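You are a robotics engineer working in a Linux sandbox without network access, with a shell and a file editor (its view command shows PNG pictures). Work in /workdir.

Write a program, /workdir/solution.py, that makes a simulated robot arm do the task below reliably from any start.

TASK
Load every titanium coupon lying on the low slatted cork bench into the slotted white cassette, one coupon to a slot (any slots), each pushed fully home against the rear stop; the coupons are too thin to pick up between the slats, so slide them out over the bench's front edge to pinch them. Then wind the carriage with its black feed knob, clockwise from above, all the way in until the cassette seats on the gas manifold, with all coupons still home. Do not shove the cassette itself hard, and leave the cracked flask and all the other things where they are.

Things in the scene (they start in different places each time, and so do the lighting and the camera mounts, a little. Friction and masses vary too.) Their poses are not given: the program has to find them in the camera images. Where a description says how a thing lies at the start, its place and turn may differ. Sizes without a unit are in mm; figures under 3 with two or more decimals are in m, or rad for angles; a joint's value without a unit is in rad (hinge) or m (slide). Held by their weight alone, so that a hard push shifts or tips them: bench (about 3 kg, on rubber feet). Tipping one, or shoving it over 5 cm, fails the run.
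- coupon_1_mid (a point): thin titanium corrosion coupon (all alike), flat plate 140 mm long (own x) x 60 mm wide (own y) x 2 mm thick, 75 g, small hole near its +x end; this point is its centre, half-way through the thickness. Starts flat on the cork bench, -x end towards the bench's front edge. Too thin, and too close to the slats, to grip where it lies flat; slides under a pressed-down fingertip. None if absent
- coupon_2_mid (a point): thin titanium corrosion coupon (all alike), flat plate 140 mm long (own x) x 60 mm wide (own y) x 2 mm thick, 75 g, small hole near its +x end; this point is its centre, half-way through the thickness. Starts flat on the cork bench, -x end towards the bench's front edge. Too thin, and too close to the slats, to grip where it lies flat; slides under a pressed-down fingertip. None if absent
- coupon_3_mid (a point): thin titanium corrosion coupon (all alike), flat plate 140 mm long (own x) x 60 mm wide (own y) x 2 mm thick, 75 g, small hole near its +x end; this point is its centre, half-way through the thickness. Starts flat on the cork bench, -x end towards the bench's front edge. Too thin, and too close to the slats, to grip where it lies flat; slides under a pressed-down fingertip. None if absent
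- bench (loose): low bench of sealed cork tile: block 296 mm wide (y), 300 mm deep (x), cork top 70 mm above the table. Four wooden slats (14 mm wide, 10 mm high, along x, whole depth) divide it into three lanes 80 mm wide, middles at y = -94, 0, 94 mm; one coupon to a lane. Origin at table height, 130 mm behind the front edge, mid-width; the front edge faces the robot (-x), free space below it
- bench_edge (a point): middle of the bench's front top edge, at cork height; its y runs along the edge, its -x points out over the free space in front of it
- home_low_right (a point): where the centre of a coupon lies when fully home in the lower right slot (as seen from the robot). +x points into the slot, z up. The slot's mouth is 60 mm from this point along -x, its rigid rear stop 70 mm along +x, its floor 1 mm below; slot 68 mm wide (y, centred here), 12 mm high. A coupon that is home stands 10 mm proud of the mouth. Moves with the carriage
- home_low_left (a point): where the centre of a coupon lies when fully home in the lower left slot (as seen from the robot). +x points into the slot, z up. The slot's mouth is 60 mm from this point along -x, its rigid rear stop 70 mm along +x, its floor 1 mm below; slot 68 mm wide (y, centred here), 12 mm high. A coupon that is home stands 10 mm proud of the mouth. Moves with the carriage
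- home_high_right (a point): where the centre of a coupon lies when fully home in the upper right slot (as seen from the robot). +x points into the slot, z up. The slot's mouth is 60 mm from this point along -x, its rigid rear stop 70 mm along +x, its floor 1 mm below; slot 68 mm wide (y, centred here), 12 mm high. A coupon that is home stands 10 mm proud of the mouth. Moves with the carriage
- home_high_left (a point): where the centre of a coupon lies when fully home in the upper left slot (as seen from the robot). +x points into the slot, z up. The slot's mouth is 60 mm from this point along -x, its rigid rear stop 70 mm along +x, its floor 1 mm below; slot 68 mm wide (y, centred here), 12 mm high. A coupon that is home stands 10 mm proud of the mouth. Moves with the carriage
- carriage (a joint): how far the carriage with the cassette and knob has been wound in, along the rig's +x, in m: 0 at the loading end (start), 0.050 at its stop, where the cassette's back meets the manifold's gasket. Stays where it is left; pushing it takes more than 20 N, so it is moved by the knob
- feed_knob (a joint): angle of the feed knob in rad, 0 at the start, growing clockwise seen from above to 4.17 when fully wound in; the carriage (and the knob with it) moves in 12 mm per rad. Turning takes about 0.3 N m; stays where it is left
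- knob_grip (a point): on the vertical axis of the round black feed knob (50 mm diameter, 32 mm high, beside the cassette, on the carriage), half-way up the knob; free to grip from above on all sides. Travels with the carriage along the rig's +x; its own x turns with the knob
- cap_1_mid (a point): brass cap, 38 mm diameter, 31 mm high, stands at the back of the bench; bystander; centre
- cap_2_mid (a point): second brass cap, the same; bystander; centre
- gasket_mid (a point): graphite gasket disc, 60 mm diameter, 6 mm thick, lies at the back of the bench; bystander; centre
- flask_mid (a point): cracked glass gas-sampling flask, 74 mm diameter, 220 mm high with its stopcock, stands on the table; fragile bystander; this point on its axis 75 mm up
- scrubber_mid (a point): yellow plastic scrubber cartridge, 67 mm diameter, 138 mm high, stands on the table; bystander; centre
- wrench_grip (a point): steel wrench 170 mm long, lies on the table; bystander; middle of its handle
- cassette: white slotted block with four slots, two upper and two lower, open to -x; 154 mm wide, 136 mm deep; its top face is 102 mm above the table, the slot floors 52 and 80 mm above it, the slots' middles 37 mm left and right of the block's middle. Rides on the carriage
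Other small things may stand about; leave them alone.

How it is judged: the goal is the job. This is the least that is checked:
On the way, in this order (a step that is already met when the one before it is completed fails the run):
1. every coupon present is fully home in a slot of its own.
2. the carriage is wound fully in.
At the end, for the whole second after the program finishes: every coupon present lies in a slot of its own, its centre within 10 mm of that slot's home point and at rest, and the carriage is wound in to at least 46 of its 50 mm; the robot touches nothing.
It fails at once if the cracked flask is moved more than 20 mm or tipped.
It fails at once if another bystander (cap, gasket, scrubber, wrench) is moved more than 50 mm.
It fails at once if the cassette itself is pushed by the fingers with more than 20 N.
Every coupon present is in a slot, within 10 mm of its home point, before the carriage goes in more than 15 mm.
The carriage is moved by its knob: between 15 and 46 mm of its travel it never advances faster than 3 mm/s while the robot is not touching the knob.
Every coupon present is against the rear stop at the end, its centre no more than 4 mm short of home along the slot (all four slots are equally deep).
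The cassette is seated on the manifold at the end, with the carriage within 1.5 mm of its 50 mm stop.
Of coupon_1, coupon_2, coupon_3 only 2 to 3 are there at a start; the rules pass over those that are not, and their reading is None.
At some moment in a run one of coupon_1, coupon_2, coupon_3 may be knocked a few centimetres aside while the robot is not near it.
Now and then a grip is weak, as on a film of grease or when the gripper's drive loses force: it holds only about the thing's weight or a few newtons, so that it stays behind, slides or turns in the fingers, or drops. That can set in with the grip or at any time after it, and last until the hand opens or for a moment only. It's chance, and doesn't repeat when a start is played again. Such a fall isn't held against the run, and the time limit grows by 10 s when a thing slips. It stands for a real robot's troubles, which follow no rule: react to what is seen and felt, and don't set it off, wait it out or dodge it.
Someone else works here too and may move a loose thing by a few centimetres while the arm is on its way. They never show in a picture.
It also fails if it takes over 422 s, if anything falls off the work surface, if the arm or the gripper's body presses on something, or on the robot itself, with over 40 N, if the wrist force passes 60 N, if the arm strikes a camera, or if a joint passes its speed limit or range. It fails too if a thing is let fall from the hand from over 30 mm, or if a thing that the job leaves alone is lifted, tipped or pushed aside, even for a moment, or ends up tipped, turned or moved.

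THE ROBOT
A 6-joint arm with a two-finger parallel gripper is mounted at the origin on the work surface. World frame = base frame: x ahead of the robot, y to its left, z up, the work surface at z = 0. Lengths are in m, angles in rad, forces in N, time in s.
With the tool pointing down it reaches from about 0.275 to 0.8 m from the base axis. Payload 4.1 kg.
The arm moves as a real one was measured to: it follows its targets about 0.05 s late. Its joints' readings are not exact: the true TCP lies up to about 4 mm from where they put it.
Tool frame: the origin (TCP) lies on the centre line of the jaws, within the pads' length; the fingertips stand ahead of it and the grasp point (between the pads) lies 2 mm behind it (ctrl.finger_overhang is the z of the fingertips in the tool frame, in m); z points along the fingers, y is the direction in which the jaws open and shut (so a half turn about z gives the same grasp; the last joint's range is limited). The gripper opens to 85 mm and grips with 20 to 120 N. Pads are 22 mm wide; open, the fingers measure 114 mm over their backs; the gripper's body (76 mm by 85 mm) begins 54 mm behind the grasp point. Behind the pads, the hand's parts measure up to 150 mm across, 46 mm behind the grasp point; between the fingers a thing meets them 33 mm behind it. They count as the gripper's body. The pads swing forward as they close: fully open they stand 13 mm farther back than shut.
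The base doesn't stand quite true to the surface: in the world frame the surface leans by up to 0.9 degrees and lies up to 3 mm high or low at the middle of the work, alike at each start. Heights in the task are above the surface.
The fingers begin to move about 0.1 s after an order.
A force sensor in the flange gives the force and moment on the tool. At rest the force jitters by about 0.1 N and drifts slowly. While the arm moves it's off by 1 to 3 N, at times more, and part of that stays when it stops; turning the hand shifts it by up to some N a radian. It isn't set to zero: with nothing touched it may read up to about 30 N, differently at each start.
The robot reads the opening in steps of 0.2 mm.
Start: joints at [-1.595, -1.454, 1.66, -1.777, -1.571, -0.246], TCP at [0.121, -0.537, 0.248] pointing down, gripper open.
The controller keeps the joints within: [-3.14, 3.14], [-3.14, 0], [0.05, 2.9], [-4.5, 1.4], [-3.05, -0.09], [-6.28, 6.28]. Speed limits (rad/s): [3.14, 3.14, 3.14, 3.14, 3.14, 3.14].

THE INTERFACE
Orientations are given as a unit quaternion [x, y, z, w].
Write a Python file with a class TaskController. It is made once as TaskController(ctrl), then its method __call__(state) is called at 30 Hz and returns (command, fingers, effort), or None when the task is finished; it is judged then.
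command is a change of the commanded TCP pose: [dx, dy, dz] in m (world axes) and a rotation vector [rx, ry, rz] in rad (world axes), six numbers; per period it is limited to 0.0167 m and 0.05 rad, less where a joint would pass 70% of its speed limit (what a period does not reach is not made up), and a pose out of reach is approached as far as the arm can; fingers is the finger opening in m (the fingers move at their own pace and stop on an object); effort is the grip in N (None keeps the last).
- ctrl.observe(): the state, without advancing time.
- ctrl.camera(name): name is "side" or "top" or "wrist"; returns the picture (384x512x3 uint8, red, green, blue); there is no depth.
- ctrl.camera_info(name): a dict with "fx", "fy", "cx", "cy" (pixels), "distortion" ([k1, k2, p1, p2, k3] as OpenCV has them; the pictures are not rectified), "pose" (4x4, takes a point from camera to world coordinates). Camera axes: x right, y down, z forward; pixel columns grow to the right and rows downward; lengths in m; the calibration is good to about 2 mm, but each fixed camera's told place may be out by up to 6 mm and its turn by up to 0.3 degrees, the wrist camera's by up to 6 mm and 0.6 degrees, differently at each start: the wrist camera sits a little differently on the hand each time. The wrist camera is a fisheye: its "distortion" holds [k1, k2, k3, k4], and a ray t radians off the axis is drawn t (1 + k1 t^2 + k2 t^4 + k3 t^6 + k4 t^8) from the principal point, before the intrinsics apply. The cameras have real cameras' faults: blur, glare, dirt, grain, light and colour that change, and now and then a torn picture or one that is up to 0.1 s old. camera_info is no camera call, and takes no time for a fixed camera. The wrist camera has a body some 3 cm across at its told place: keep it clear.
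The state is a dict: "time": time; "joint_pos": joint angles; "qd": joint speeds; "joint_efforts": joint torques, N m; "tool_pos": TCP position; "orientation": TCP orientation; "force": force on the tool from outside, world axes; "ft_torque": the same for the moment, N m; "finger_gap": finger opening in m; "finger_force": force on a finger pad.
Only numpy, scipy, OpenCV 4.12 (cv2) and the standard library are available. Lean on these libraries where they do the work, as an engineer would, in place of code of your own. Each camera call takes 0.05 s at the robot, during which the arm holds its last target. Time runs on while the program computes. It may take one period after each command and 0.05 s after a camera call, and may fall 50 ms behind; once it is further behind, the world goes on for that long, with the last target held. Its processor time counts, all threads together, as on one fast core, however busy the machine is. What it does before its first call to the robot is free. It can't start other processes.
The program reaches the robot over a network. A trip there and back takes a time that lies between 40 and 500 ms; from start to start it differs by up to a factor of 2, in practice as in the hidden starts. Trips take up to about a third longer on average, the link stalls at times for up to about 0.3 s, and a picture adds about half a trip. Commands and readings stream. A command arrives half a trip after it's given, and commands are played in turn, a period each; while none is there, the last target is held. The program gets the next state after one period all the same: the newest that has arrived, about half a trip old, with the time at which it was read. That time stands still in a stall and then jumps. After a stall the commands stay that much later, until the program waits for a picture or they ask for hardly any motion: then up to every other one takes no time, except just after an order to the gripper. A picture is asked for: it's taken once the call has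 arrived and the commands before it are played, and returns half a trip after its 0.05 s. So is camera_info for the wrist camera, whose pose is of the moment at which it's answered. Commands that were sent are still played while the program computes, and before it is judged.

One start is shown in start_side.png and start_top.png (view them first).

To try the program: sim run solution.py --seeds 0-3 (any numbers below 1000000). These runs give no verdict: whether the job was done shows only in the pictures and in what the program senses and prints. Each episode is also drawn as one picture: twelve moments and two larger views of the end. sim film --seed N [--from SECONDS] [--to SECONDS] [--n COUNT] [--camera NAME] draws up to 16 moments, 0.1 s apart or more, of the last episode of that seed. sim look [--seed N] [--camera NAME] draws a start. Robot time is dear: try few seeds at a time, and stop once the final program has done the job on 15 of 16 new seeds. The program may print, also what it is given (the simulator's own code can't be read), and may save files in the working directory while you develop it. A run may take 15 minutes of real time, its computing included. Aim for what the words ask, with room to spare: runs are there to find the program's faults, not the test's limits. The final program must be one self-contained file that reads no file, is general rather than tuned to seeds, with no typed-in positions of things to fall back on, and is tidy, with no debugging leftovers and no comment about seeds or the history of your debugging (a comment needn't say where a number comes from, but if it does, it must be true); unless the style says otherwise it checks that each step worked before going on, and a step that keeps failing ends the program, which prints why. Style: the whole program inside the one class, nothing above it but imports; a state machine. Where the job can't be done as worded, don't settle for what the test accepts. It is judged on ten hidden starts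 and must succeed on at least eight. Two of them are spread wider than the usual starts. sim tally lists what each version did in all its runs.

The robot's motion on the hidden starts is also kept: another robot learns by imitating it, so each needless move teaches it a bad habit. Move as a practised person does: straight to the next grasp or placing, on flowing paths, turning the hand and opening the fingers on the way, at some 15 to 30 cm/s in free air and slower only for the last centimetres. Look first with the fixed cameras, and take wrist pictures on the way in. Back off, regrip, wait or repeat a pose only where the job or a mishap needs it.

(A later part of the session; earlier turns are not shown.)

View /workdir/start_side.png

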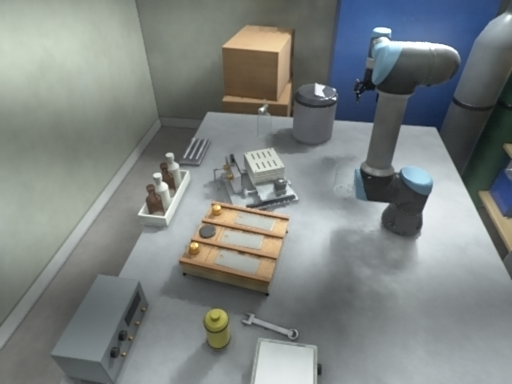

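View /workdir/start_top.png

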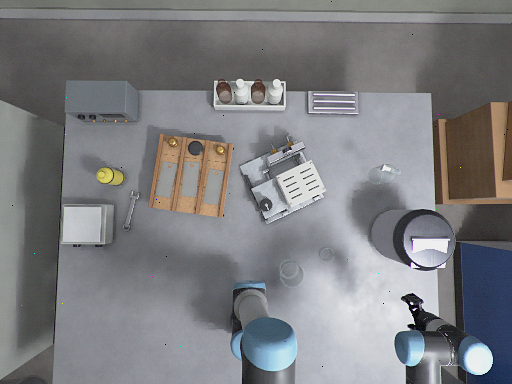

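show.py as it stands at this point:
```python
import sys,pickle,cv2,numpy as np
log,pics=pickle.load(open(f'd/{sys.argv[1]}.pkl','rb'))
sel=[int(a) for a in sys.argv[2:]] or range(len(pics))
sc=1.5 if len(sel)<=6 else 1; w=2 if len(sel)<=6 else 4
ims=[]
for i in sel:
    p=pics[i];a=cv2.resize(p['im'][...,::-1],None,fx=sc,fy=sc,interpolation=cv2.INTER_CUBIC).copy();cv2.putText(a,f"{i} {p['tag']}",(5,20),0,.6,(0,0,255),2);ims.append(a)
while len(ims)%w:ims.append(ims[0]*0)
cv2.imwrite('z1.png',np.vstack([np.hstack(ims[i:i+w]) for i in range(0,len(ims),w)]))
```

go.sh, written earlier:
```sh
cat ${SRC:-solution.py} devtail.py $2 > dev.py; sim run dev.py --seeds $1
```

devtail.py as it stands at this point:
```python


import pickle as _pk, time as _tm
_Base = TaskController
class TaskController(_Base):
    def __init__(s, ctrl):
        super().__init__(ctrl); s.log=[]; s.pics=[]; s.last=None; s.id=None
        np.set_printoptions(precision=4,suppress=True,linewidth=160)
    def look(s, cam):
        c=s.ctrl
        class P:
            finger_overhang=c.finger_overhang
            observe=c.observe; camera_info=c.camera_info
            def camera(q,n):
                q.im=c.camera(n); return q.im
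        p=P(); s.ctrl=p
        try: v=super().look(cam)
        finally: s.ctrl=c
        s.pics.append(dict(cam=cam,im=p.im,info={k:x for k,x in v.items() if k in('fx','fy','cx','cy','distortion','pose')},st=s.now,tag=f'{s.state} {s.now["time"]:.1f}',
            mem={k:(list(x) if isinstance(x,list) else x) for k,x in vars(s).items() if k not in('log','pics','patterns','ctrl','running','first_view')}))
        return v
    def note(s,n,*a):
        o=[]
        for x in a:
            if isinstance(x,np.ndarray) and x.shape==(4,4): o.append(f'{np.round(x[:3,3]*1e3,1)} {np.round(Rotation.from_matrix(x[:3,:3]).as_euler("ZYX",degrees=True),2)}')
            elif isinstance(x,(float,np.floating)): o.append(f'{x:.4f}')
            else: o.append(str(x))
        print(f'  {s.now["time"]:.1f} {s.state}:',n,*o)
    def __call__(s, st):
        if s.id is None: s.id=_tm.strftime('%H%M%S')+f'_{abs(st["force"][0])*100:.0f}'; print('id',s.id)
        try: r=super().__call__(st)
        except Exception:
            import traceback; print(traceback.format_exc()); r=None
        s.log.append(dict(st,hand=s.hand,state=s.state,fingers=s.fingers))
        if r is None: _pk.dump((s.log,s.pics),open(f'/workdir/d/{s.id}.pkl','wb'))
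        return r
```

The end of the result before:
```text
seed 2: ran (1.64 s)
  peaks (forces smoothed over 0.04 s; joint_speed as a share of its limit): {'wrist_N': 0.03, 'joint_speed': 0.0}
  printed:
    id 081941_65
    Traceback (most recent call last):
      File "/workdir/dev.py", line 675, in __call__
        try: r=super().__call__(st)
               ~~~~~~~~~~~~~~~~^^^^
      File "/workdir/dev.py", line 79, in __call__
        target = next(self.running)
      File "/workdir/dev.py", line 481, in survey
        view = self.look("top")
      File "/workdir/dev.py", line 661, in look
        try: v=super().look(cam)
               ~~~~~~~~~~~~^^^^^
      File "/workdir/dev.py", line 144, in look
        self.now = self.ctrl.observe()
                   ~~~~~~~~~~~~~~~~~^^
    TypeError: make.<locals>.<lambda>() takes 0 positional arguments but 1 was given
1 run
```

```bash
cd /workdir; sed -i 's/observe=c.observe; camera_info=c.camera_info/observe=staticmethod(c.observe); camera_info=staticmethod(c.camera_info)/' devtail.py; sh go.sh 2; python3 show.py $(ls -t d | head -1 | sed s/.pkl//)
```

View /workdir/z1.png

```text
seed 2: ran (70.88 s, 2.17 s of it while the program computed)
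  peaks (forces smoothed over 0.04 s; joint_speed as a share of its limit): {'wrist_N': 24.39, 'joint_speed': 0.35}; upsets: ['coupon_3 knocked at 58.8 s']
  printed:
    id 081952_65
      0.3 survey: bench [ 472.6 -131.8   70. ] [-2.76  0.    0.  ] 0.7528 0.9762
      0.3 survey: cassette [567.6 177.4 102. ] [-2.53  0.    0.  ] 0.2460 1.0000
      0.3 survey: coupon [125.7  -0.4   1. ] [3.38 0.   0.  ] 0.8753 1.0000
      0.3 survey: coupon [125.   94.8   1. ] [-0.19  0.    0.  ] 0.8503 0.9531
      0.3 survey: coupon [126.4 -95.    1. ] [-1.25  0.    0.  ] 0.8492 1.0000
      5.2 locate: bench [ 467.4 -136.    70.3] [-2.59  0.04 -0.01] 0.6803 0.9079
      5.2 locate: coupon [126.1 -94.3   1. ] [-1.32  0.    0.  ] 0.8501 1.0000
      5.2 locate: coupon [125.1  -0.8   1. ] [3.93 0.   0.  ] 0.7856 1.0000
      5.2 locate: coupon [124.2  93.7   1. ] [-0.44  0.    0.  ] 0.6536 0.9375
      8.4 slide: touch -0.0028 3.8214
      11.4 locate: bench [ 466.3 -135.3   70.8] [-2.52  0.09 -0.01] 0.6755 0.6709
      11.4 locate: coupon [125.6  -1.2   1. ] [4.09 0.   0.  ] 0.8770 0.9688
      11.4 locate: coupon [124.8  93.3   1. ] [-0.55  0.    0.  ] 0.8149 0.8906
      11.4 locate: coupon [ 24.3 -95.2   1. ] [-0.91  0.    0.  ] 0.5539 1.0000
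      15.1 aim: cassette [563.5 174.9 103.5] [-2.37 -0.   -0.08] 0.2703 1.0000
      18.6 insert: inserted
      22.7 push: stop -0.0055 None
      25.1 locate: bench [ 468.9 -133.6   71.8] [-2.78  0.12 -0.01] 0.7551 0.8442
      25.1 locate: coupon [125.6  -0.9   1. ] [4.05 0.   0.  ] 0.8866 1.0000
      25.1 locate: coupon [124.3  93.5   1. ] [-0.14  0.    0.  ] 0.8184 1.0000
      25.1 locate: coupon [ 24.6 -94.7   1. ] [-0.98  0.    0.  ] 0.5692 1.0000
      27.4 slide: touch -0.0030 3.9496
      30.5 locate: bench [ 467.9 -133.    71.5] [-2.86  0.14 -0.  ] 0.7085 0.7215
      30.5 locate: coupon [126.5  -0.8   1. ] [4.07 0.   0.  ] 0.8808 1.0000
      30.5 locate: coupon [ 25.5 -94.6   1. ] [-0.69  0.    0.  ] 0.5764 1.0000
      30.5 locate: coupon [24.8 93.   1. ] [0.24 0.   0.  ] 0.5219 1.0000
      33.7 aim: cassette [563.6 175.  103.4] [-2.42 -0.03 -0.1 ] 0.2733 1.0000
      36.8 insert: inserted
      40.1 push: stop -0.0114 5.0112
      42.8 locate: bench [ 468.5 -135.6   71.6] [-2.5   0.18 -0.02] 0.7352 0.8442
      42.8 locate: coupon [124.9  -0.4   1. ] [3.86 0.   0.  ] 0.8650 1.0000
      42.8 locate: coupon [ 23.5 -94.4   1. ] [-1.29  0.    0.  ] 0.5654 1.0000
      45.0 slide: touch -0.0032 3.8218
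      48.1 locate: bench [ 467.8 -134.1   72. ] [-2.79  0.42 -0.01] 0.7331 0.7179
      48.1 locate: coupon [ 24.1 -94.9   1. ] [-0.88  0.    0.  ] 0.5653 1.0000
      48.1 locate: coupon [24.1 -1.8  1. ] [4.19 0.   0.  ] 0.5580 1.0000
      51.8 aim: cassette [563.9 175.3 104.1] [-2.28  0.09 -0.04] 0.2435 1.0000
      54.7 insert: inserted
      57.8 push: stop -0.0112 4.2517
      59.5 inspect: cassette [564.  174.9 103.7] [-2.29  0.15 -0.05] 0.2790 1.0000
      69.4 wind: cassette [612.3 172.1 101.8] [-2.33 -0.02  0.5 ] 0.1892 1.0000
seed 2 drawn, picture: /workdir/pics/film_4_2.png
1 run
```

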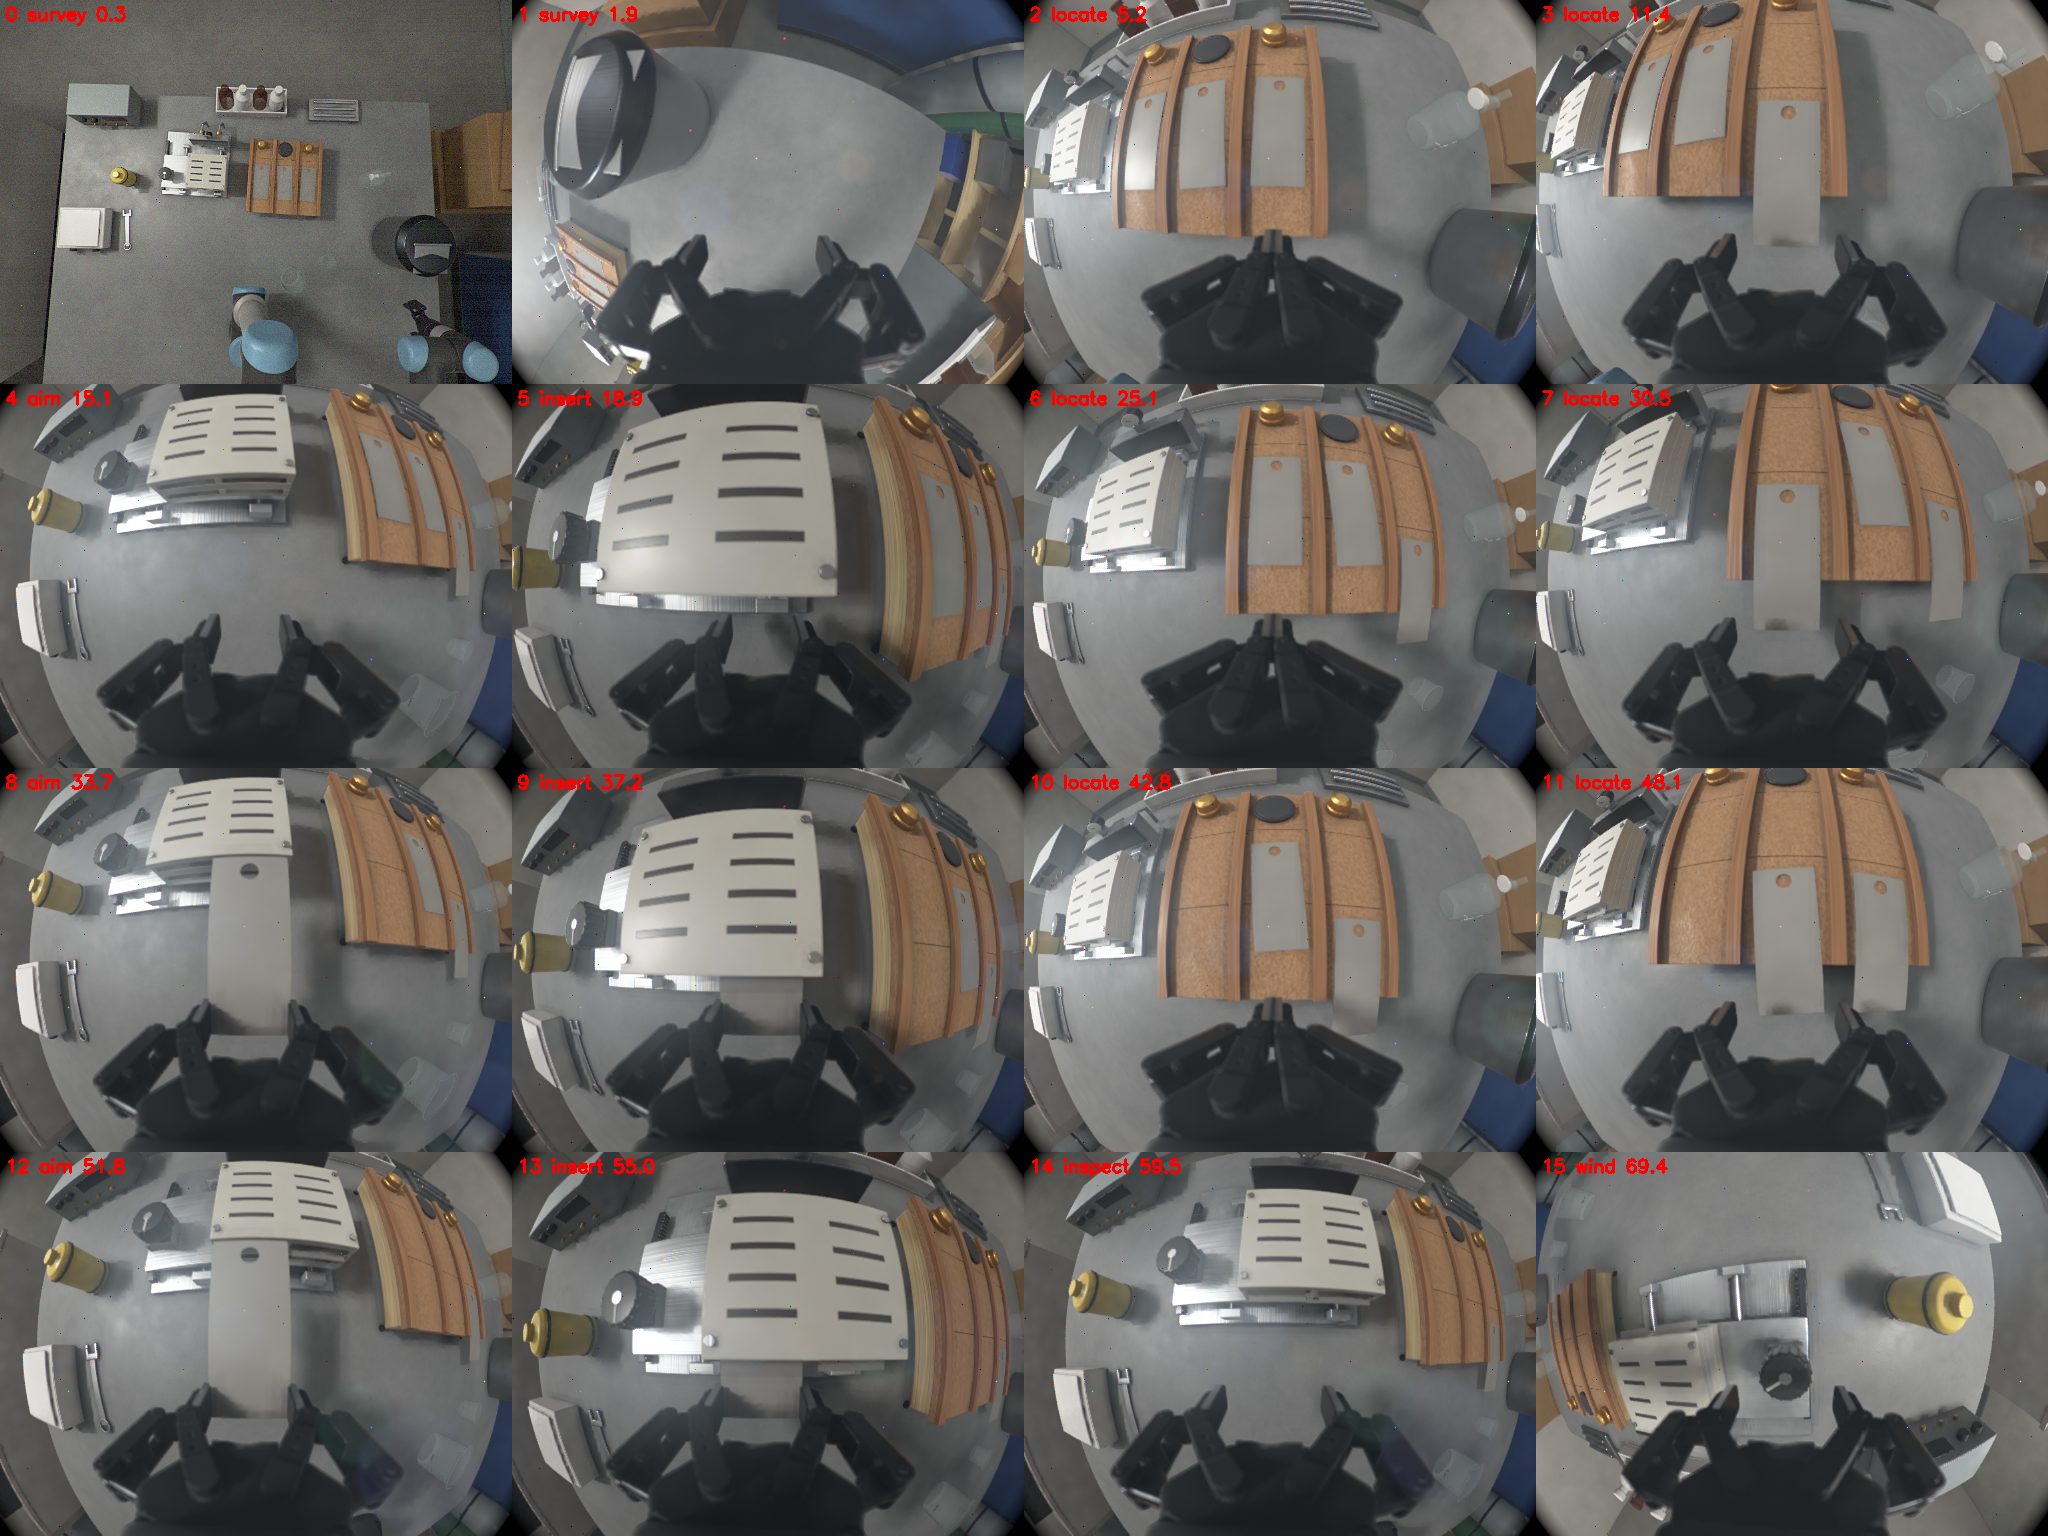

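```bash
cd /workdir; cat > lg.py <<'E'
import sys,pickle,numpy as np
from scipy.spatial.transform import Rotation as Rot
np.set_printoptions(precision=2,suppress=True,linewidth=190)
log,pics=pickle.load(open(f'd/{sys.argv[1]}.pkl','rb'))
a,b=float(sys.argv[2]),float(sys.argv[3]);k=int(sys.argv[4]) if len(sys.argv)>4 else 2
for l in [l for l in log if a<=l['time']<=b][::k]:
    print(f"{l['time']:.2f} {l['state']:7s}",l['hand'][:3,3]*1e3,l['tool_pos']*1e3,f"q6 {l['joint_pos'][5]:.2f} f {l['fingers']*1e3:.0f} g {l['finger_gap']*1e3:.1f} ff {l['finger_force']:.1f}",l['force'],l['ft_torque'],f"{l['joint_efforts'][5]:.2f}")
E
python3 lg.py 081952_65 7.6 14; echo; python3 lg.py 081952_65 31 33 3; echo;  python3 lg.py 081952_65 61.5 69 4
```

```text
7.60 slide   [ 595.38 -236.14   90.71] [ 595.38 -236.14   92.07] q6 -0.59 f 0 g 0.0 ff 0.0 [ -1.55  -4.45 -22.64] [0.39 0.32 0.01] -0.04
7.67 slide   [ 595.38 -236.14   90.41] [ 595.38 -236.14   91.68] q6 -0.59 f 0 g 0.0 ff 0.0 [ -1.29  -4.97 -23.19] [ 0.39  0.33 -0.01] 0.01
7.77 slide   [ 595.38 -236.14   90.08] [ 595.38 -236.14   91.34] q6 -0.59 f 0 g 0.0 ff 0.0 [ -1.47  -4.6  -23.32] [0.4  0.3  0.02] -0.01
7.83 slide   [ 595.38 -236.14   89.77] [ 595.38 -236.15   91.06] q6 -0.59 f 0 g 0.0 ff 0.0 [ -1.62  -4.59 -23.34] [ 0.4   0.33 -0.  ] 0.08
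7.88 slide   [ 595.38 -236.14   89.47] [ 595.37 -236.14   90.76] q6 -0.59 f 0 g 0.0 ff 0.0 [ -1.51  -5.08 -23.39] [0.4  0.32 0.01] -0.01
7.94 slide   [ 595.38 -236.14   89.2 ] [ 595.37 -236.14   90.53] q6 -0.59 f 0 g 0.0 ff 0.0 [ -1.12  -5.07 -23.23] [0.4  0.31 0.  ] -0.05
8.03 slide   [ 595.38 -236.14   88.86] [ 595.38 -236.14   90.1 ] q6 -0.59 f 0 g 0.0 ff 0.0 [ -1.03  -4.8  -22.77] [0.4  0.32 0.01] -0.03
8.10 slide   [ 595.38 -236.14   88.52] [ 595.38 -236.14   89.79] q6 -0.59 f 0 g 0.0 ff 0.0 [ -0.88  -4.93 -22.23] [ 0.39  0.32 -0.01] -0.02
8.16 slide   [ 595.38 -236.14   88.22] [ 595.37 -236.14   89.52] q6 -0.59 f 0 g 0.0 ff 0.0 [ -1.09  -4.55 -22.73] [0.39 0.32 0.  ] 0.02
8.22 slide   [ 595.38 -236.14   87.93] [ 595.37 -236.14   89.24] q6 -0.59 f 0 g 0.0 ff 0.0 [ -1.35  -4.96 -22.95] [ 0.39  0.32 -0.01] -0.04
8.29 slide   [ 595.38 -236.14   87.62] [ 595.38 -236.14   88.91] q6 -0.59 f 0 g 0.0 ff 0.0 [ -1.25  -4.39 -22.99] [0.41 0.32 0.01] -0.01
8.36 slide   [ 595.38 -236.14   87.32] [ 595.4  -236.16   88.62] q6 -0.59 f 0 g 0.0 ff 1.1 [ -2.13  -4.37 -20.99] [0.48 0.37 0.03] -0.04
8.43 slide   [ 595.36 -236.14   87.9 ] [ 595.48 -236.19   88.5 ] q6 -0.59 f 0 g -0.0 ff 2.3 [ -2.27  -4.13 -18.22] [0.59 0.47 0.06] 0.05
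8.50 slide   [ 594.95 -236.12   87.89] [ 595.56 -236.25   88.38] q6 -0.59 f 0 g -0.0 ff 3.4 [ -2.92  -3.81 -16.32] [0.68 0.5  0.07] 0.01
8.57 slide   [ 593.46 -236.04   87.9 ] [ 595.64 -236.3    88.28] q6 -0.59 f 0 g -0.0 ff 4.6 [ -3.87  -3.59 -13.95] [0.76 0.55 0.1 ] -0.02
8.62 slide   [ 590.39 -235.9    87.91] [ 595.7  -236.33   88.26] q6 -0.59 f 0 g -0.0 ff 5.0 [ -3.97  -3.65 -13.32] [0.78 0.54 0.09] 0.01
8.70 slide   [ 585.92 -235.68   87.9 ] [ 595.59 -236.31   88.49] q6 -0.59 f 0 g -0.0 ff 2.1 [ -0.86  -4.83 -18.82] [0.47 0.06 0.04] -0.06
8.75 slide   [ 580.73 -235.43   87.88] [ 595.39 -236.33   88.5 ] q6 -0.59 f 0 g -0.0 ff 1.9 [  1.15  -5.29 -19.71] [ 0.34 -0.38  0.  ] 0.01
8.82 slide   [ 575.4  -235.18   87.86] [ 594.24 -236.2    88.43] q6 -0.59 f 0 g -0.0 ff 2.0 [  1.85  -5.7  -19.27] [ 0.38 -0.41  0.02] -0.01
8.88 slide   [ 570.08 -234.92   87.84] [ 592.07 -236.1    88.45] q6 -0.59 f 0 g -0.0 ff 1.9 [  1.93  -4.85 -19.62] [ 0.36 -0.38  0.02] -0.03
8.97 slide   [ 564.75 -234.66   87.82] [ 586.37 -235.82   88.42] q6 -0.60 f 0 g -0.0 ff 2.0 [  0.96  -4.8  -19.84] [ 0.37 -0.39  0.01] 0.06
9.03 slide   [ 559.42 -234.41   87.8 ] [ 581.87 -235.61   88.42] q6 -0.60 f 0 g -0.0 ff 2.1 [  0.12  -5.85 -19.53] [ 0.37 -0.39  0.  ] 0.04
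9.10 slide   [ 554.1  -234.15   87.78] [ 575.87 -235.33   88.43] q6 -0.61 f 0 g -0.0 ff 2.1 [  0.97  -4.71 -18.7 ] [ 0.37 -0.37  0.01] 0.09
9.17 slide   [ 548.77 -233.89   87.76] [ 570.53 -235.09   88.42] q6 -0.61 f 0 g -0.0 ff 2.1 [  1.2   -6.34 -19.43] [ 0.38 -0.4   0.01] 0.03
9.18 slide   [ 543.44 -233.64   87.74] [ 569.2  -235.02   88.41] q6 -0.62 f 0 g -0.0 ff 2.2 [  1.4   -5.01 -19.74] [ 0.38 -0.4   0.01] 0.08
9.29 slide   [ 538.11 -233.38   87.72] [ 560.57 -234.62   88.42] q6 -0.62 f 0 g -0.0 ff 2.3 [  1.34  -5.2  -18.71] [ 0.35 -0.43  0.02] 0.00
9.36 slide   [ 532.79 -233.12   87.71] [ 555.24 -234.37   88.4 ] q6 -0.63 f 0 g -0.0 ff 2.3 [  1.58  -4.3  -17.46] [ 0.36 -0.47  0.01] 0.09
9.41 slide   [ 527.46 -232.87   87.69] [ 551.27 -234.18   88.41] q6 -0.64 f 0 g -0.0 ff 2.4 [  1.06  -4.57 -18.05] [ 0.38 -0.49  0.01] 0.04
9.48 slide   [ 522.13 -232.61   87.68] [ 545.28 -233.91   88.39] q6 -0.64 f 0 g -0.0 ff 2.5 [  0.67  -4.59 -18.47] [ 0.36 -0.51 -0.01] 0.08
9.56 slide   [ 516.8  -232.35   87.67] [ 539.3  -233.63   88.39] q6 -0.65 f 0 g -0.0 ff 2.6 [  1.4   -5.4  -17.63] [ 0.37 -0.54  0.  ] 0.07
9.62 slide   [ 511.48 -232.1    87.66] [ 534.66 -233.41   88.39] q6 -0.65 f 0 g -0.0 ff 2.7 [  1.05  -4.9  -17.99] [ 0.34 -0.57  0.01] -0.01
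9.62 slide   [ 506.16 -231.84   87.65] [ 534.66 -233.41   88.39] q6 -0.65 f 0 g -0.0 ff 2.7 [  1.05  -4.9  -17.99] [ 0.34 -0.57  0.01] -0.01
9.72 slide   [ 501.06 -231.59   87.64] [ 526.68 -233.04   88.39] q6 -0.66 f 0 g -0.0 ff 2.8 [  2.48  -5.2  -16.95] [ 0.35 -0.58  0.01] -0.01
9.82 slide   [ 496.81 -231.39   87.63] [ 520.13 -232.71   88.36] q6 -0.67 f 0 g -0.0 ff 3.0 [ -0.24  -4.88 -18.12] [ 0.36 -0.5   0.  ] 0.17
9.86 slide   [ 494.02 -231.26   87.61] [ 519.23 -232.71   88.44] q6 -0.67 f 0 g -0.0 ff 2.4 [  3.19  -4.83 -18.9 ] [ 0.4  -0.69  0.02] -0.32
9.97 slide   [ 492.73 -231.19   87.6 ] [ 511.46 -232.32   88.37] q6 -0.68 f 0 g -0.0 ff 3.1 [  1.6   -5.84 -16.16] [ 0.35 -0.68  0.02] 0.08
10.03 slide   [ 492.42 -231.18   87.6 ] [ 506.13 -232.07   88.38] q6 -0.69 f 0 g -0.0 ff 3.1 [  1.15  -3.86 -16.04] [ 0.35 -0.69  0.02] 0.12
10.05 slide   [ 492.41 -231.18   87.6 ] [ 504.83 -232.02   88.39] q6 -0.69 f 0 g -0.0 ff 3.1 [  1.86  -4.71 -16.32] [ 0.36 -0.68  0.01] 0.04
10.17 slide   [ 492.41 -231.18   87.63] [ 497.02 -231.65   88.38] q6 -0.70 f 78 g -0.0 ff 3.2 [  1.44  -5.11 -16.89] [ 0.36 -0.65  0.01] 0.11
10.22 slide   [ 492.43 -231.18   88.24] [ 494.62 -231.54   88.38] q6 -0.71 f 78 g -0.0 ff 3.2 [  1.5   -5.27 -16.86] [ 0.35 -0.65  0.02] 0.09
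10.27 slide   [ 492.53 -231.18   90.49] [ 493.65 -231.52   88.41] q6 -0.71 f 78 g -0.0 ff 3.2 [  1.51  -5.39 -17.39] [ 0.36 -0.66  0.01] 0.08
10.36 slide   [ 492.64 -231.19   95.05] [ 492.96 -231.5    88.43] q6 -0.71 f 78 g -0.0 ff 3.4 [  2.09  -5.22 -16.81] [ 0.34 -0.76  0.02] 0.08
10.41 slide   [ 491.54 -231.14  101.02] [ 492.94 -231.5    88.44] q6 -0.71 f 78 g -0.0 ff 3.2 [  1.88  -4.95 -16.9 ] [ 0.33 -0.75  0.01] 0.04
10.48 slide   [ 486.73 -230.92  106.12] [ 492.76 -231.41   88.74] q6 -0.71 f 78 g 3.6 ff 1.9 [ -0.74  -5.45 -20.58] [ 0.3   0.04 -0.01] 0.01
10.56 slide   [ 476.55 -230.46  108.61] [ 492.48 -231.14   89.9 ] q6 -0.71 f 78 g 14.6 ff 0.0 [ -0.95  -4.9  -24.37] [0.42 0.36 0.01] -0.03
10.61 slide   [ 461.68 -229.79  108.6 ] [ 492.47 -231.07   92.35] q6 -0.71 f 78 g 22.0 ff 0.0 [ -0.71  -5.24 -24.8 ] [0.41 0.34 0.01] -0.10
10.69 slide   [ 445.68 -229.06  107.41] [ 491.83 -231.15   99.22] q6 -0.71 f 78 g 34.5 ff 0.0 [  1.32  -3.8  -23.21] [0.41 0.18 0.01] -0.26
10.77 slide   [ 432.95 -228.49  106.3 ] [ 487.49 -231.    105.4 ] q6 -0.72 f 78 g 45.7 ff 0.0 [  1.05  -4.58 -22.51] [0.39 0.08 0.02] -0.30
10.81 slide   [ 425.5  -228.15  105.65] [ 482.37 -230.82  107.68] q6 -0.73 f 78 g 52.0 ff 0.0 [  0.92  -4.93 -22.54] [0.39 0.11 0.02] -0.26
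10.89 slide   [ 422.7  -228.02  105.41] [ 466.04 -230.08  108.91] q6 -0.75 f 78 g 64.1 ff 0.0 [  0.22  -5.13 -21.09] [0.39 0.2  0.03] -0.11
10.96 slide   [ 422.26 -228.    105.37] [ 450.04 -229.28  107.85] q6 -0.78 f 78 g 73.5 ff 0.0 [ -0.84  -5.34 -21.89] [0.4  0.42 0.02] 0.32
11.03 locate  [ 422.26 -228.    105.37] [ 436.11 -228.58  106.56] q6 -0.80 f 78 g 78.0 ff 0.0 [ -2.97  -4.93 -22.66] [0.4  0.53 0.01] 0.49
11.07 locate  [ 422.26 -228.    105.37] [ 428.85 -228.24  105.93] q6 -0.81 f 78 g 78.0 ff 0.0 [ -1.4   -4.35 -22.14] [0.41 0.48 0.02] 0.45
11.62 pinch   [ 422.42 -228.    104.97] [ 422.25 -228.01  105.38] q6 -0.82 f 78 g 78.0 ff 0.0 [ -0.84  -4.79 -22.92] [0.39 0.32 0.01] -0.02
11.68 pinch   [ 423.35 -228.01  102.67] [ 422.26 -228.01  105.37] q6 -0.82 f 78 g 78.0 ff 0.0 [ -1.29  -5.13 -22.59] [0.41 0.32 0.  ] 0.00
11.72 pinch   [ 425.34 -228.01   97.54] [ 422.25 -228.01  105.38] q6 -0.82 f 78 g 78.0 ff 0.0 [ -0.87  -5.14 -22.61] [0.39 0.31 0.01] -0.07
11.81 pinch   [ 427.56 -228.02   90.4 ] [ 422.29 -227.99  105.33] q6 -0.82 f 78 g 78.0 ff 0.0 [ -0.86  -5.18 -22.61] [0.4  0.32 0.01] 0.07
11.88 pinch   [ 428.88 -228.03   82.71] [ 422.75 -228.06  104.34] q6 -0.82 f 78 g 78.0 ff 0.0 [ -1.06  -5.36 -22.21] [ 0.39  0.32 -0.01] 0.18
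11.95 pinch   [ 429.23 -228.03   75.86] [ 424.   -228.11  101.37] q6 -0.82 f 78 g 78.0 ff 0.0 [ -1.23  -4.7  -21.54] [0.41 0.39 0.02] 0.11
12.02 pinch   [ 429.25 -228.03   71.57] [ 425.98 -228.16   96.14] q6 -0.81 f 78 g 78.0 ff 0.0 [ -1.12  -4.85 -22.77] [0.4  0.31 0.02] -0.08
12.07 pinch   [ 429.24 -228.03   70.09] [ 427.77 -228.12   89.77] q6 -0.80 f 78 g 78.0 ff 0.0 [ -0.39  -4.78 -23.49] [0.41 0.27 0.03] -0.27
12.15 pinch   [ 429.24 -228.03   69.95] [ 429.   -228.04   81.11] q6 -0.80 f 78 g 78.0 ff 0.0 [ -0.2   -3.71 -23.44] [0.4  0.29 0.  ] -0.21
12.21 pinch   [ 429.24 -228.03   69.95] [ 429.17 -227.94   75.3 ] q6 -0.79 f 48 g 78.0 ff 0.0 [ -0.06  -5.81 -23.97] [0.42 0.31 0.01] -0.07
12.28 pinch   [ 429.24 -228.03   69.95] [ 429.12 -227.89   71.2 ] q6 -0.79 f 48 g 78.0 ff 0.0 [ -0.53  -5.6  -23.43] [0.39 0.34 0.02] -0.03
12.31 pinch   [ 429.24 -228.03   69.95] [ 429.12 -227.9    70.35] q6 -0.79 f 48 g 78.0 ff 0.0 [ -0.37  -4.91 -23.54] [0.41 0.34 0.02] -0.03
12.39 pinch   [ 429.24 -228.03   69.95] [ 429.17 -227.96   69.78] q6 -0.79 f 48 g 78.0 ff 0.0 [ -0.6   -5.02 -22.7 ] [0.4  0.3  0.02] -0.01
12.48 pinch   [ 429.24 -228.03   69.95] [ 429.22 -228.02   69.9 ] q6 -0.79 f 48 g 76.6 ff 0.0 [ -0.42  -5.15 -22.99] [0.4  0.28 0.03] 0.01
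12.54 pinch   [ 429.24 -228.03   69.95] [ 429.23 -228.03   69.93] q6 -0.79 f 48 g 68.8 ff 0.0 [ -0.67  -4.95 -22.75] [0.41 0.31 0.02] 0.04
12.62 carry   [ 429.24 -228.03   69.98] [ 429.25 -228.05   69.97] q6 -0.79 f 48 g 57.6 ff 64.7 [ -1.05  -5.07 -20.87] [0.42 0.21 0.02] 0.04
12.68 carry   [ 429.24 -228.03   70.59] [ 429.3  -228.09   70.06] q6 -0.79 f 48 g 57.1 ff 63.1 [ -1.8   -4.67 -20.14] [0.5  0.33 0.05] 0.06
12.72 carry   [ 429.14 -228.02   72.9 ] [ 429.3  -228.1    70.08] q6 -0.79 f 48 g 57.1 ff 63.1 [ -1.63  -4.79 -20.12] [0.51 0.36 0.05] 0.12
12.78 carry   [ 428.09 -227.98   78.13] [ 429.3  -228.1    70.08] q6 -0.79 f 48 g 57.1 ff 63.1 [ -1.89  -4.78 -20.2 ] [0.51 0.35 0.06] 0.04
12.88 carry   [ 424.68 -227.83   86.87] [ 429.28 -228.07   70.05] q6 -0.79 f 48 g 57.3 ff 52.3 [ -0.73  -5.22 -22.6 ] [0.37 0.3  0.  ] -0.03
12.95 carry   [ 418.32 -227.2    98.33] [ 429.19 -227.99   70.35] q6 -0.79 f 48 g 59.8 ff 4.4 [ -0.34  -5.48 -23.34] [0.4  0.32 0.02] 0.03
13.02 carry   [ 410.66 -224.42  109.91] [ 429.04 -228.     72.06] q6 -0.79 f 48 g 60.0 ff 1.5 [ -0.71  -4.88 -24.34] [0.39 0.31 0.01] -0.03
13.08 carry   [ 404.57 -217.29  118.76] [ 428.26 -227.89   76.34] q6 -0.80 f 48 g 60.0 ff 1.4 [  0.03  -5.   -24.81] [ 0.38  0.25 -0.01] -0.12
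13.12 carry   [ 401.71 -204.99  123.54] [ 426.87 -227.79   80.74] q6 -0.80 f 48 g 60.0 ff 1.0 [ -0.25  -4.6  -24.15] [ 0.41  0.25 -0.01] -0.13
13.18 carry   [ 401.46 -188.8   125.13] [ 423.82 -227.64   87.81] q6 -0.80 f 48 g 57.3 ff 0.0 [  0.01  -5.03 -24.25] [0.39 0.2  0.01] -0.24
13.27 carry   [ 402.27 -171.01  125.43] [ 414.62 -226.08  103.82] q6 -0.82 f 48 g 48.2 ff 0.0 [ -0.34  -3.53 -23.36] [ 0.31  0.26 -0.01] 0.12
13.35 carry   [ 403.21 -153.04  125.57] [ 406.22 -219.59  116.69] q6 -0.83 f 48 g 47.9 ff 0.0 [ -1.5   -6.72 -23.66] [ 0.19  0.39 -0.05] 0.67
13.42 carry   [ 404.15 -135.06  125.71] [ 402.45 -208.88  122.78] q6 -0.82 f 48 g 47.9 ff 0.0 [ -2.37  -7.06 -22.28] [ 0.21  0.4  -0.04] 0.57
13.48 carry   [ 405.09 -117.09  125.85] [ 401.5  -193.65  125.18] q6 -0.79 f 48 g 47.9 ff 0.0 [ -1.33  -5.73 -22.43] [ 0.3   0.35 -0.03] 0.24
13.53 carry   [406.03 -99.11 125.99] [ 401.86 -180.55  125.59] q6 -0.77 f 48 g 47.9 ff 0.0 [ -1.22  -4.29 -23.09] [ 0.37  0.32 -0.01] -0.02
13.62 carry   [406.97 -81.14 126.13] [ 402.96 -157.92  125.64] q6 -0.72 f 48 g 47.9 ff 0.0 [ -0.3   -6.14 -22.47] [0.41 0.31 0.01] -0.15
13.66 carry   [407.91 -63.16 126.26] [ 403.56 -146.62  125.68] q6 -0.70 f 48 g 47.9 ff 0.0 [ -0.62  -5.45 -23.07] [0.41 0.32 0.02] -0.13
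13.74 carry   [408.84 -45.19 126.4 ] [ 404.74 -124.1   125.83] q6 -0.65 f 48 g 47.9 ff 0.0 [ -0.81  -6.52 -24.68] [0.41 0.32 0.02] -0.16
13.82 carry   [409.78 -27.21 126.54] [ 405.92 -101.63  126.  ] q6 -0.60 f 48 g 47.9 ff 0.0 [ -0.75  -6.77 -23.8 ] [0.41 0.32 0.03] -0.22
13.87 carry   [410.72  -9.24 126.68] [406.51 -90.39 126.08] q6 -0.57 f 48 g 47.9 ff 0.0 [ -1.37  -5.18 -24.79] [0.41 0.31 0.  ] -0.24
13.94 carry   [411.66   8.74 126.82] [407.57 -70.17 126.25] q6 -0.52 f 48 g 47.9 ff 0.0 [ -0.93  -4.43 -23.17] [0.4 0.3 0. ] -0.18

31.01 pinch   [440.07 -38.74  77.26] [432.61 -37.71 106.87] q6 -0.40 f 78 g 78.0 ff 0.0 [ -1.08  -4.28 -22.84] [0.4  0.32 0.  ] -0.00
31.09 pinch   [440.09 -38.75  71.33] [432.93 -37.72 106.24] q6 -0.40 f 78 g 78.0 ff 0.0 [ -1.45  -4.77 -22.59] [0.39 0.34 0.  ] -0.02
31.18 pinch   [440.08 -38.75  70.49] [434.8  -38.05 102.15] q6 -0.40 f 78 g 78.0 ff 0.0 [ -1.91  -5.29 -22.72] [ 0.41  0.32 -0.  ] -0.01
31.31 pinch   [440.08 -38.75  70.49] [438.83 -38.61  89.43] q6 -0.40 f 48 g 78.0 ff 0.0 [ -0.4  -5.9 -22.1] [0.39 0.28 0.01] 0.01
31.38 pinch   [440.08 -38.75  70.49] [439.91 -38.74  80.83] q6 -0.40 f 48 g 78.0 ff 0.0 [ -0.67  -4.93 -22.68] [0.39 0.29 0.01] 0.00
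31.49 pinch   [440.08 -38.75  70.49] [439.9  -38.68  72.13] q6 -0.40 f 48 g 78.0 ff 0.0 [ -0.64  -5.06 -23.81] [0.41 0.35 0.  ] -0.01
31.60 pinch   [440.08 -38.75  70.49] [439.96 -38.71  70.31] q6 -0.40 f 48 g 78.0 ff 0.0 [ -0.94  -4.7  -23.88] [ 0.41  0.31 -0.01] -0.05
31.71 pinch   [440.08 -38.75  70.49] [440.06 -38.74  70.44] q6 -0.40 f 48 g 70.1 ff 0.0 [ -1.06  -4.69 -23.07] [0.4  0.31 0.01] -0.01
31.79 carry   [440.08 -38.75  70.53] [440.08 -38.75  70.49] q6 -0.40 f 48 g 58.2 ff 50.4 [ -2.39  -4.59 -20.66] [0.4  0.35 0.  ] 0.05
31.91 carry   [440.07 -38.75  72.  ] [440.16 -38.78  70.61] q6 -0.40 f 48 g 57.1 ff 63.0 [ -2.51  -3.73 -20.93] [0.44 0.4  0.02] -0.06
32.01 carry   [438.93 -38.69  78.68] [440.16 -38.79  70.62] q6 -0.40 f 48 g 57.1 ff 63.0 [ -2.35  -3.83 -20.76] [0.45 0.4  0.02] 0.00
32.10 carry   [432.67 -38.32  92.94] [440.16 -38.78  70.62] q6 -0.40 f 48 g 57.1 ff 63.0 [ -2.52  -3.86 -20.98] [0.44 0.39 0.02] 0.01
32.20 carry   [421.46 -35.03 110.51] [440.12 -38.77  70.72] q6 -0.40 f 48 g 57.1 ff 63.2 [ -1.98  -3.94 -21.77] [ 0.42  0.31 -0.  ] -0.03
32.26 carry   [413.21 -22.3  122.43] [440.06 -38.75  71.4 ] q6 -0.40 f 48 g 57.1 ff 63.8 [ -0.68  -4.17 -24.58] [0.39 0.34 0.01] 0.00
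32.40 carry   [411.33   0.68 126.23] [437.97 -38.6   80.23] q6 -0.40 f 48 g 57.1 ff 63.9 [ -0.62  -4.86 -26.07] [ 0.42  0.3  -0.01] -0.17
32.48 carry   [411.89  27.48 126.96] [433.17 -38.29  91.01] q6 -0.41 f 48 g 57.1 ff 63.9 [ -0.26  -5.17 -24.87] [ 0.36  0.32 -0.01] -0.00
32.61 carry   [412.57  54.47 127.55] [419.13 -32.83 113.88] q6 -0.41 f 48 g 57.1 ff 63.9 [ -1.66  -6.81 -22.81] [ 0.21  0.41 -0.06] 0.61
32.71 carry   [413.25  81.45 128.13] [412.61 -17.59 124.07] q6 -0.38 f 48 g 57.1 ff 63.9 [ -2.23  -6.09 -22.5 ] [ 0.23  0.46 -0.06] 0.50
32.80 carry   [413.92 108.15 128.71] [411.51   4.56 126.7 ] q6 -0.32 f 48 g 57.1 ff 63.9 [ -1.5   -5.88 -23.82] [ 0.36  0.44 -0.02] 0.02
32.89 carry   [414.48 130.37 129.19] [411.92  29.34 127.09] q6 -0.25 f 48 g 57.1 ff 63.9 [ -2.67  -4.9  -25.46] [0.41 0.4  0.  ] -0.29
32.98 carry   [414.77 141.74 129.43] [412.52  54.18 127.53] q6 -0.18 f 48 g 57.1 ff 63.9 [ -1.99  -4.84 -24.27] [0.4  0.4  0.01] -0.34

61.53 wind    [620.31 332.78  95.46] [620.3  332.78  95.44] q6 -0.86 f 38 g 68.1 ff 0.0 [ -2.15  -4.67 -23.09] [ 0.21  0.28 -0.08] -0.02
61.67 wind    [620.31 332.78  95.46] [620.38 332.75  95.49] q6 -0.86 f 38 g 48.8 ff 41.4 [-1.61 -5.2  -5.55] [-0.28  0.41 -0.07] 0.08
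61.79 wind    [621.89 332.72  95.46] [620.46 332.72  95.76] q6 -0.86 f 38 g 48.8 ff 42.9 [ -2.53  -5.57 -20.56] [-0.04  0.32 -0.06] -0.01
61.92 wind    [623.48 332.65  95.45] [620.46 332.72  95.76] q6 -0.86 f 38 g 48.8 ff 42.8 [ -2.64  -5.81 -20.85] [-0.04  0.32 -0.03] 2.41
62.08 wind    [625.06 332.59  95.45] [621.96 332.55  95.75] q6 -0.74 f 38 g 48.8 ff 42.8 [ -2.38  -6.46 -21.57] [-0.29  0.2   0.23] -0.10
62.19 wind    [626.64 332.53  95.45] [623.39 332.45  95.74] q6 -0.62 f 38 g 48.8 ff 42.8 [ -1.27  -7.45 -21.18] [-0.32  0.08  0.25] -0.06
62.33 wind    [628.22 332.46  95.44] [625.12 332.34  95.76] q6 -0.48 f 38 g 48.8 ff 42.8 [ -0.61  -7.62 -21.95] [-0.35 -0.05  0.25] -0.13
62.48 wind    [629.81 332.4   95.44] [626.85 332.19  95.75] q6 -0.34 f 38 g 48.8 ff 42.8 [ -0.28  -7.74 -21.74] [-0.42 -0.19  0.28] -0.05
62.60 wind    [631.39 332.34  95.43] [628.38 332.08  95.75] q6 -0.22 f 38 g 48.8 ff 42.8 [ -0.06  -7.77 -20.91] [-0.47 -0.28  0.29] -0.05
62.74 wind    [632.97 332.28  95.43] [630.1  331.93  95.75] q6 -0.08 f 38 g 48.8 ff 42.8 [  0.77  -8.75 -21.1 ] [-0.59 -0.39  0.31] -0.04
62.87 wind    [634.55 332.21  95.42] [631.6  331.81  95.76] q6 0.04 f 38 g 48.8 ff 42.8 [  2.    -9.1  -21.71] [-0.7  -0.43  0.31] -0.01
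63.01 wind    [636.14 332.15  95.42] [633.31 331.66  95.75] q6 0.18 f 38 g 48.8 ff 42.8 [  0.76  -9.44 -21.22] [-0.86 -0.48  0.32] -0.03
63.08 wind    [637.72 332.09  95.42] [634.11 331.58  95.75] q6 0.25 f 38 g 48.8 ff 42.8 [  0.5  -10.36 -20.3 ] [-0.94 -0.49  0.31] -0.06
63.24 wind    [639.3  332.02  95.41] [636.06 331.41  95.74] q6 0.41 f 38 g 48.8 ff 42.9 [ -0.1  -11.92 -19.79] [-1.11 -0.38  0.3 ] -3.89
63.40 wind    [640.89 331.96  95.41] [637.59 331.28  95.75] q6 0.53 f 38 g 48.8 ff 42.9 [  0.18 -14.07 -19.96] [-1.35 -0.45  0.34] -0.02
63.54 wind    [642.47 331.9   95.4 ] [639.27 331.12  95.75] q6 0.67 f 38 g 48.8 ff 42.9 [  1.27 -13.61 -20.34] [-1.59 -0.36  0.35] -0.01
63.65 wind    [644.05 331.83  95.4 ] [640.54 331.    95.74] q6 0.78 f 38 g 48.8 ff 42.9 [  0.12 -15.17 -19.62] [-1.77 -0.27  0.37] 0.02
63.79 wind    [645.63 331.77  95.39] [642.19 330.84  95.72] q6 0.92 f 38 g 48.8 ff 43.0 [ -1.83 -15.11 -19.62] [-2.07 -0.11  0.36] -0.09
63.94 wind    [647.22 331.71  95.39] [643.93 330.7   95.73] q6 1.07 f 38 g 48.8 ff 43.0 [ -2.61 -16.32 -19.26] [-2.34  0.1   0.34] -0.10
64.07 wind    [648.8  331.64  95.39] [645.38 330.56  95.73] q6 1.19 f 38 g 48.8 ff 43.0 [ -4.07 -17.97 -17.82] [-2.58  0.32  0.34] -0.07
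64.20 wind    [650.38 331.58  95.38] [646.91 330.45  95.71] q6 1.32 f 38 g 48.8 ff 43.1 [ -5.38 -17.7  -17.92] [-2.83  0.58  0.34] -0.15
64.34 wind    [651.96 331.52  95.38] [648.53 330.32  95.72] q6 1.46 f 38 g 48.8 ff 43.2 [ -6.35 -18.09 -17.71] [-3.09  0.86  0.34] -0.20
64.47 wind    [653.55 331.45  95.37] [649.96 330.22  95.72] q6 1.58 f 38 g 48.8 ff 43.3 [ -6.94 -20.73 -16.32] [-3.27  1.17  0.35] -0.15
64.59 wind    [655.13 331.39  95.37] [651.38 330.13  95.71] q6 1.71 f 38 g 48.8 ff 43.3 [ -8.51 -19.99 -15.73] [-3.49  1.47  0.32] -0.12
64.73 wind    [656.71 331.33  95.36] [652.98 330.04  95.71] q6 1.85 f 38 g 48.8 ff 43.4 [ -9.79 -20.85 -14.51] [-3.64  1.83  0.32] -0.17
64.88 wind    [658.3  331.26  95.36] [654.57 329.97  95.7 ] q6 1.99 f 38 g 48.8 ff 43.4 [-10.59 -21.53 -13.45] [-3.79  2.19  0.3 ] -0.18
65.00 wind    [659.88 331.2   95.36] [655.99 329.91  95.7 ] q6 2.11 f 38 g 48.8 ff 43.5 [-12.85 -21.27 -14.07] [-3.91  2.47  0.28] -0.23
65.14 wind    [661.46 331.14  95.35] [657.59 329.86  95.7 ] q6 2.25 f 38 g 48.8 ff 43.5 [-14.12 -22.03 -14.32] [-3.96  2.81  0.28] -0.21
65.24 wind    [663.04 331.08  95.35] [658.72 329.84  95.69] q6 2.35 f 38 g 48.8 ff 43.6 [-15.07 -21.49 -13.16] [-4.    3.03  0.26] -0.26
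65.41 wind    [664.63 331.01  95.34] [660.61 329.8   95.69] q6 2.51 f 38 g 48.8 ff 43.6 [-16.2  -21.72 -13.23] [-4.01  3.35  0.24] -0.26
65.53 wind    [666.21 330.95  95.34] [661.95 329.78  95.69] q6 2.63 f 38 g 48.8 ff 43.6 [-16.64 -21.9  -12.91] [-3.97  3.55  0.23] -0.28
65.66 wind    [667.19 330.91  95.34] [663.48 329.77  95.68] q6 2.76 f 38 g 48.8 ff 43.7 [-17.52 -21.53 -12.48] [-3.91  3.74  0.21] -0.29
65.79 wind    [667.67 330.89  95.34] [665.01 329.77  95.68] q6 2.89 f 38 g 48.8 ff 43.7 [-17.93 -20.1  -12.14] [-3.85  3.88  0.2 ] -0.29
65.93 wind    [668.15 330.87  95.33] [666.48 329.77  95.69] q6 3.01 f 38 g 48.8 ff 43.7 [-18.05 -20.39 -12.35] [-3.77  4.1   0.16] -1.33
66.08 wind    [668.63 330.85  95.33] [667.01 329.78  95.7 ] q6 3.06 f 38 g 48.8 ff 43.7 [-17.57 -20.52 -12.89] [-3.71  3.92  0.16] 0.01
66.20 wind    [669.11 330.83  95.33] [667.46 329.78  95.7 ] q6 3.09 f 38 g 48.8 ff 43.7 [-18.23 -19.84 -12.51] [-3.68  3.92  0.17] 0.03
66.33 wind    [669.59 330.81  95.33] [667.92 329.78  95.69] q6 3.13 f 38 g 48.8 ff 43.7 [-18.1  -19.96 -12.17] [-3.63  3.96  0.17] 0.01
66.47 wind    [670.07 330.79  95.33] [668.4  329.78  95.69] q6 3.17 f 38 g 48.8 ff 43.7 [-18.97 -20.79 -12.66] [-3.58  3.97  0.16] 0.01
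66.61 wind    [670.31 330.79  95.33] [668.91 329.79  95.7 ] q6 3.22 f 38 g 48.8 ff 43.7 [-18.42 -19.06 -12.53] [-3.54  3.96  0.17] -0.09
66.74 wind    [670.31 330.79  95.33] [669.38 329.79  95.7 ] q6 3.26 f 38 g 48.8 ff 43.7 [-18.43 -19.46 -12.49] [-3.52  3.99  0.16] 0.00
66.86 wind    [670.31 330.79  95.33] [669.76 329.78  95.69] q6 3.29 f 38 g 48.8 ff 43.7 [-19.26 -19.39 -12.74] [-3.48  4.03  0.57] 0.26
67.00 wind    [670.31 330.79  95.33] [670.2  329.81  95.69] q6 3.33 f 38 g 48.8 ff 43.3 [ -8.41 -16.99 -18.15] [-3.06  1.22  1.61] 1.50
67.14 wind    [670.31 330.79  95.33] [670.88 329.79  95.7 ] q6 3.37 f 38 g 48.8 ff 42.8 [  3.54 -15.16 -22.38] [-2.49 -1.54  1.93] 1.77
67.28 wind    [670.31 330.79  95.33] [671.14 329.74  95.71] q6 3.41 f 38 g 48.8 ff 42.9 [  1.64 -14.78 -22.19] [-2.38 -1.18  2.  ] 1.79
67.41 wind    [670.31 330.79  95.33] [671.22 329.69  95.71] q6 3.45 f 38 g 48.8 ff 42.8 [  5.48 -15.11 -23.56] [-2.46 -2.22  2.01] 1.88
67.53 wind    [670.31 330.79  95.33] [671.29 329.64  95.71] q6 3.49 f 38 g 48.8 ff 42.7 [  5.35 -15.39 -22.29] [-2.5  -1.84  2.  ] 2.04
67.66 wind    [670.31 330.79  95.33] [671.24 329.61  95.71] q6 3.52 f 38 g 48.8 ff 42.8 [  4.99 -15.33 -23.  ] [-2.6  -1.89  2.15] 1.90
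67.80 wind    [670.31 330.79  95.33] [671.23 329.62  95.71] q6 3.52 f 38 g 48.8 ff 42.8 [  5.11 -15.33 -23.09] [-2.62 -1.89  2.18] 2.19
67.94 wind    [670.31 330.79  95.33] [671.23 329.62  95.71] q6 3.52 f 75 g 48.8 ff 42.8 [  5.3  -15.29 -23.01] [-2.62 -1.88  2.19] 2.16
68.07 wind    [670.31 330.79  95.33] [671.23 329.61  95.71] q6 3.52 f 75 g 48.8 ff 42.8 [  4.91 -15.58 -22.85] [-2.61 -1.87  2.19] 2.18
68.20 wind    [670.31 330.79  95.97] [670.41 330.55  95.3 ] q6 3.52 f 75 g 60.7 ff 0.0 [ -2.37  -6.03 -23.53] [-0.29  0.07  0.03] -0.02
68.33 wind    [670.32 330.79 102.83] [670.31 330.76  95.34] q6 3.52 f 75 g 74.8 ff 0.0 [ -2.5   -6.72 -23.69] [-0.29  0.06  0.03] 0.03
68.42 wind    [670.35 330.8  117.33] [670.24 330.76  95.59] q6 3.52 f 75 g 75.0 ff 0.0 [ -2.33  -6.74 -24.35] [-0.3   0.05  0.03] -0.02
68.56 wind    [670.38 330.82 132.91] [670.16 330.74 100.53] q6 3.52 f 75 g 75.0 ff 0.0 [ -2.29  -6.58 -23.88] [-0.29  0.05  0.01] -0.05
68.73 wind    [670.4  330.82 143.13] [670.31 330.79 119.05] q6 3.52 f 75 g 75.0 ff 0.0 [ -2.78  -6.01 -24.04] [-0.31  0.06  0.02] 0.03
68.86 wind    [670.41 330.83 145.31] [670.42 330.83 133.66] q6 3.52 f 75 g 75.0 ff 0.0 [ -1.78  -5.63 -22.75] [-0.3   0.07  0.  ] -0.01
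69.00 wind    [670.41 330.83 145.33] [670.51 330.87 143.61] q6 3.52 f 75 g 75.0 ff 0.0 [ -2.2   -6.27 -23.03] [-0.31  0.04  0.02] -0.01
```

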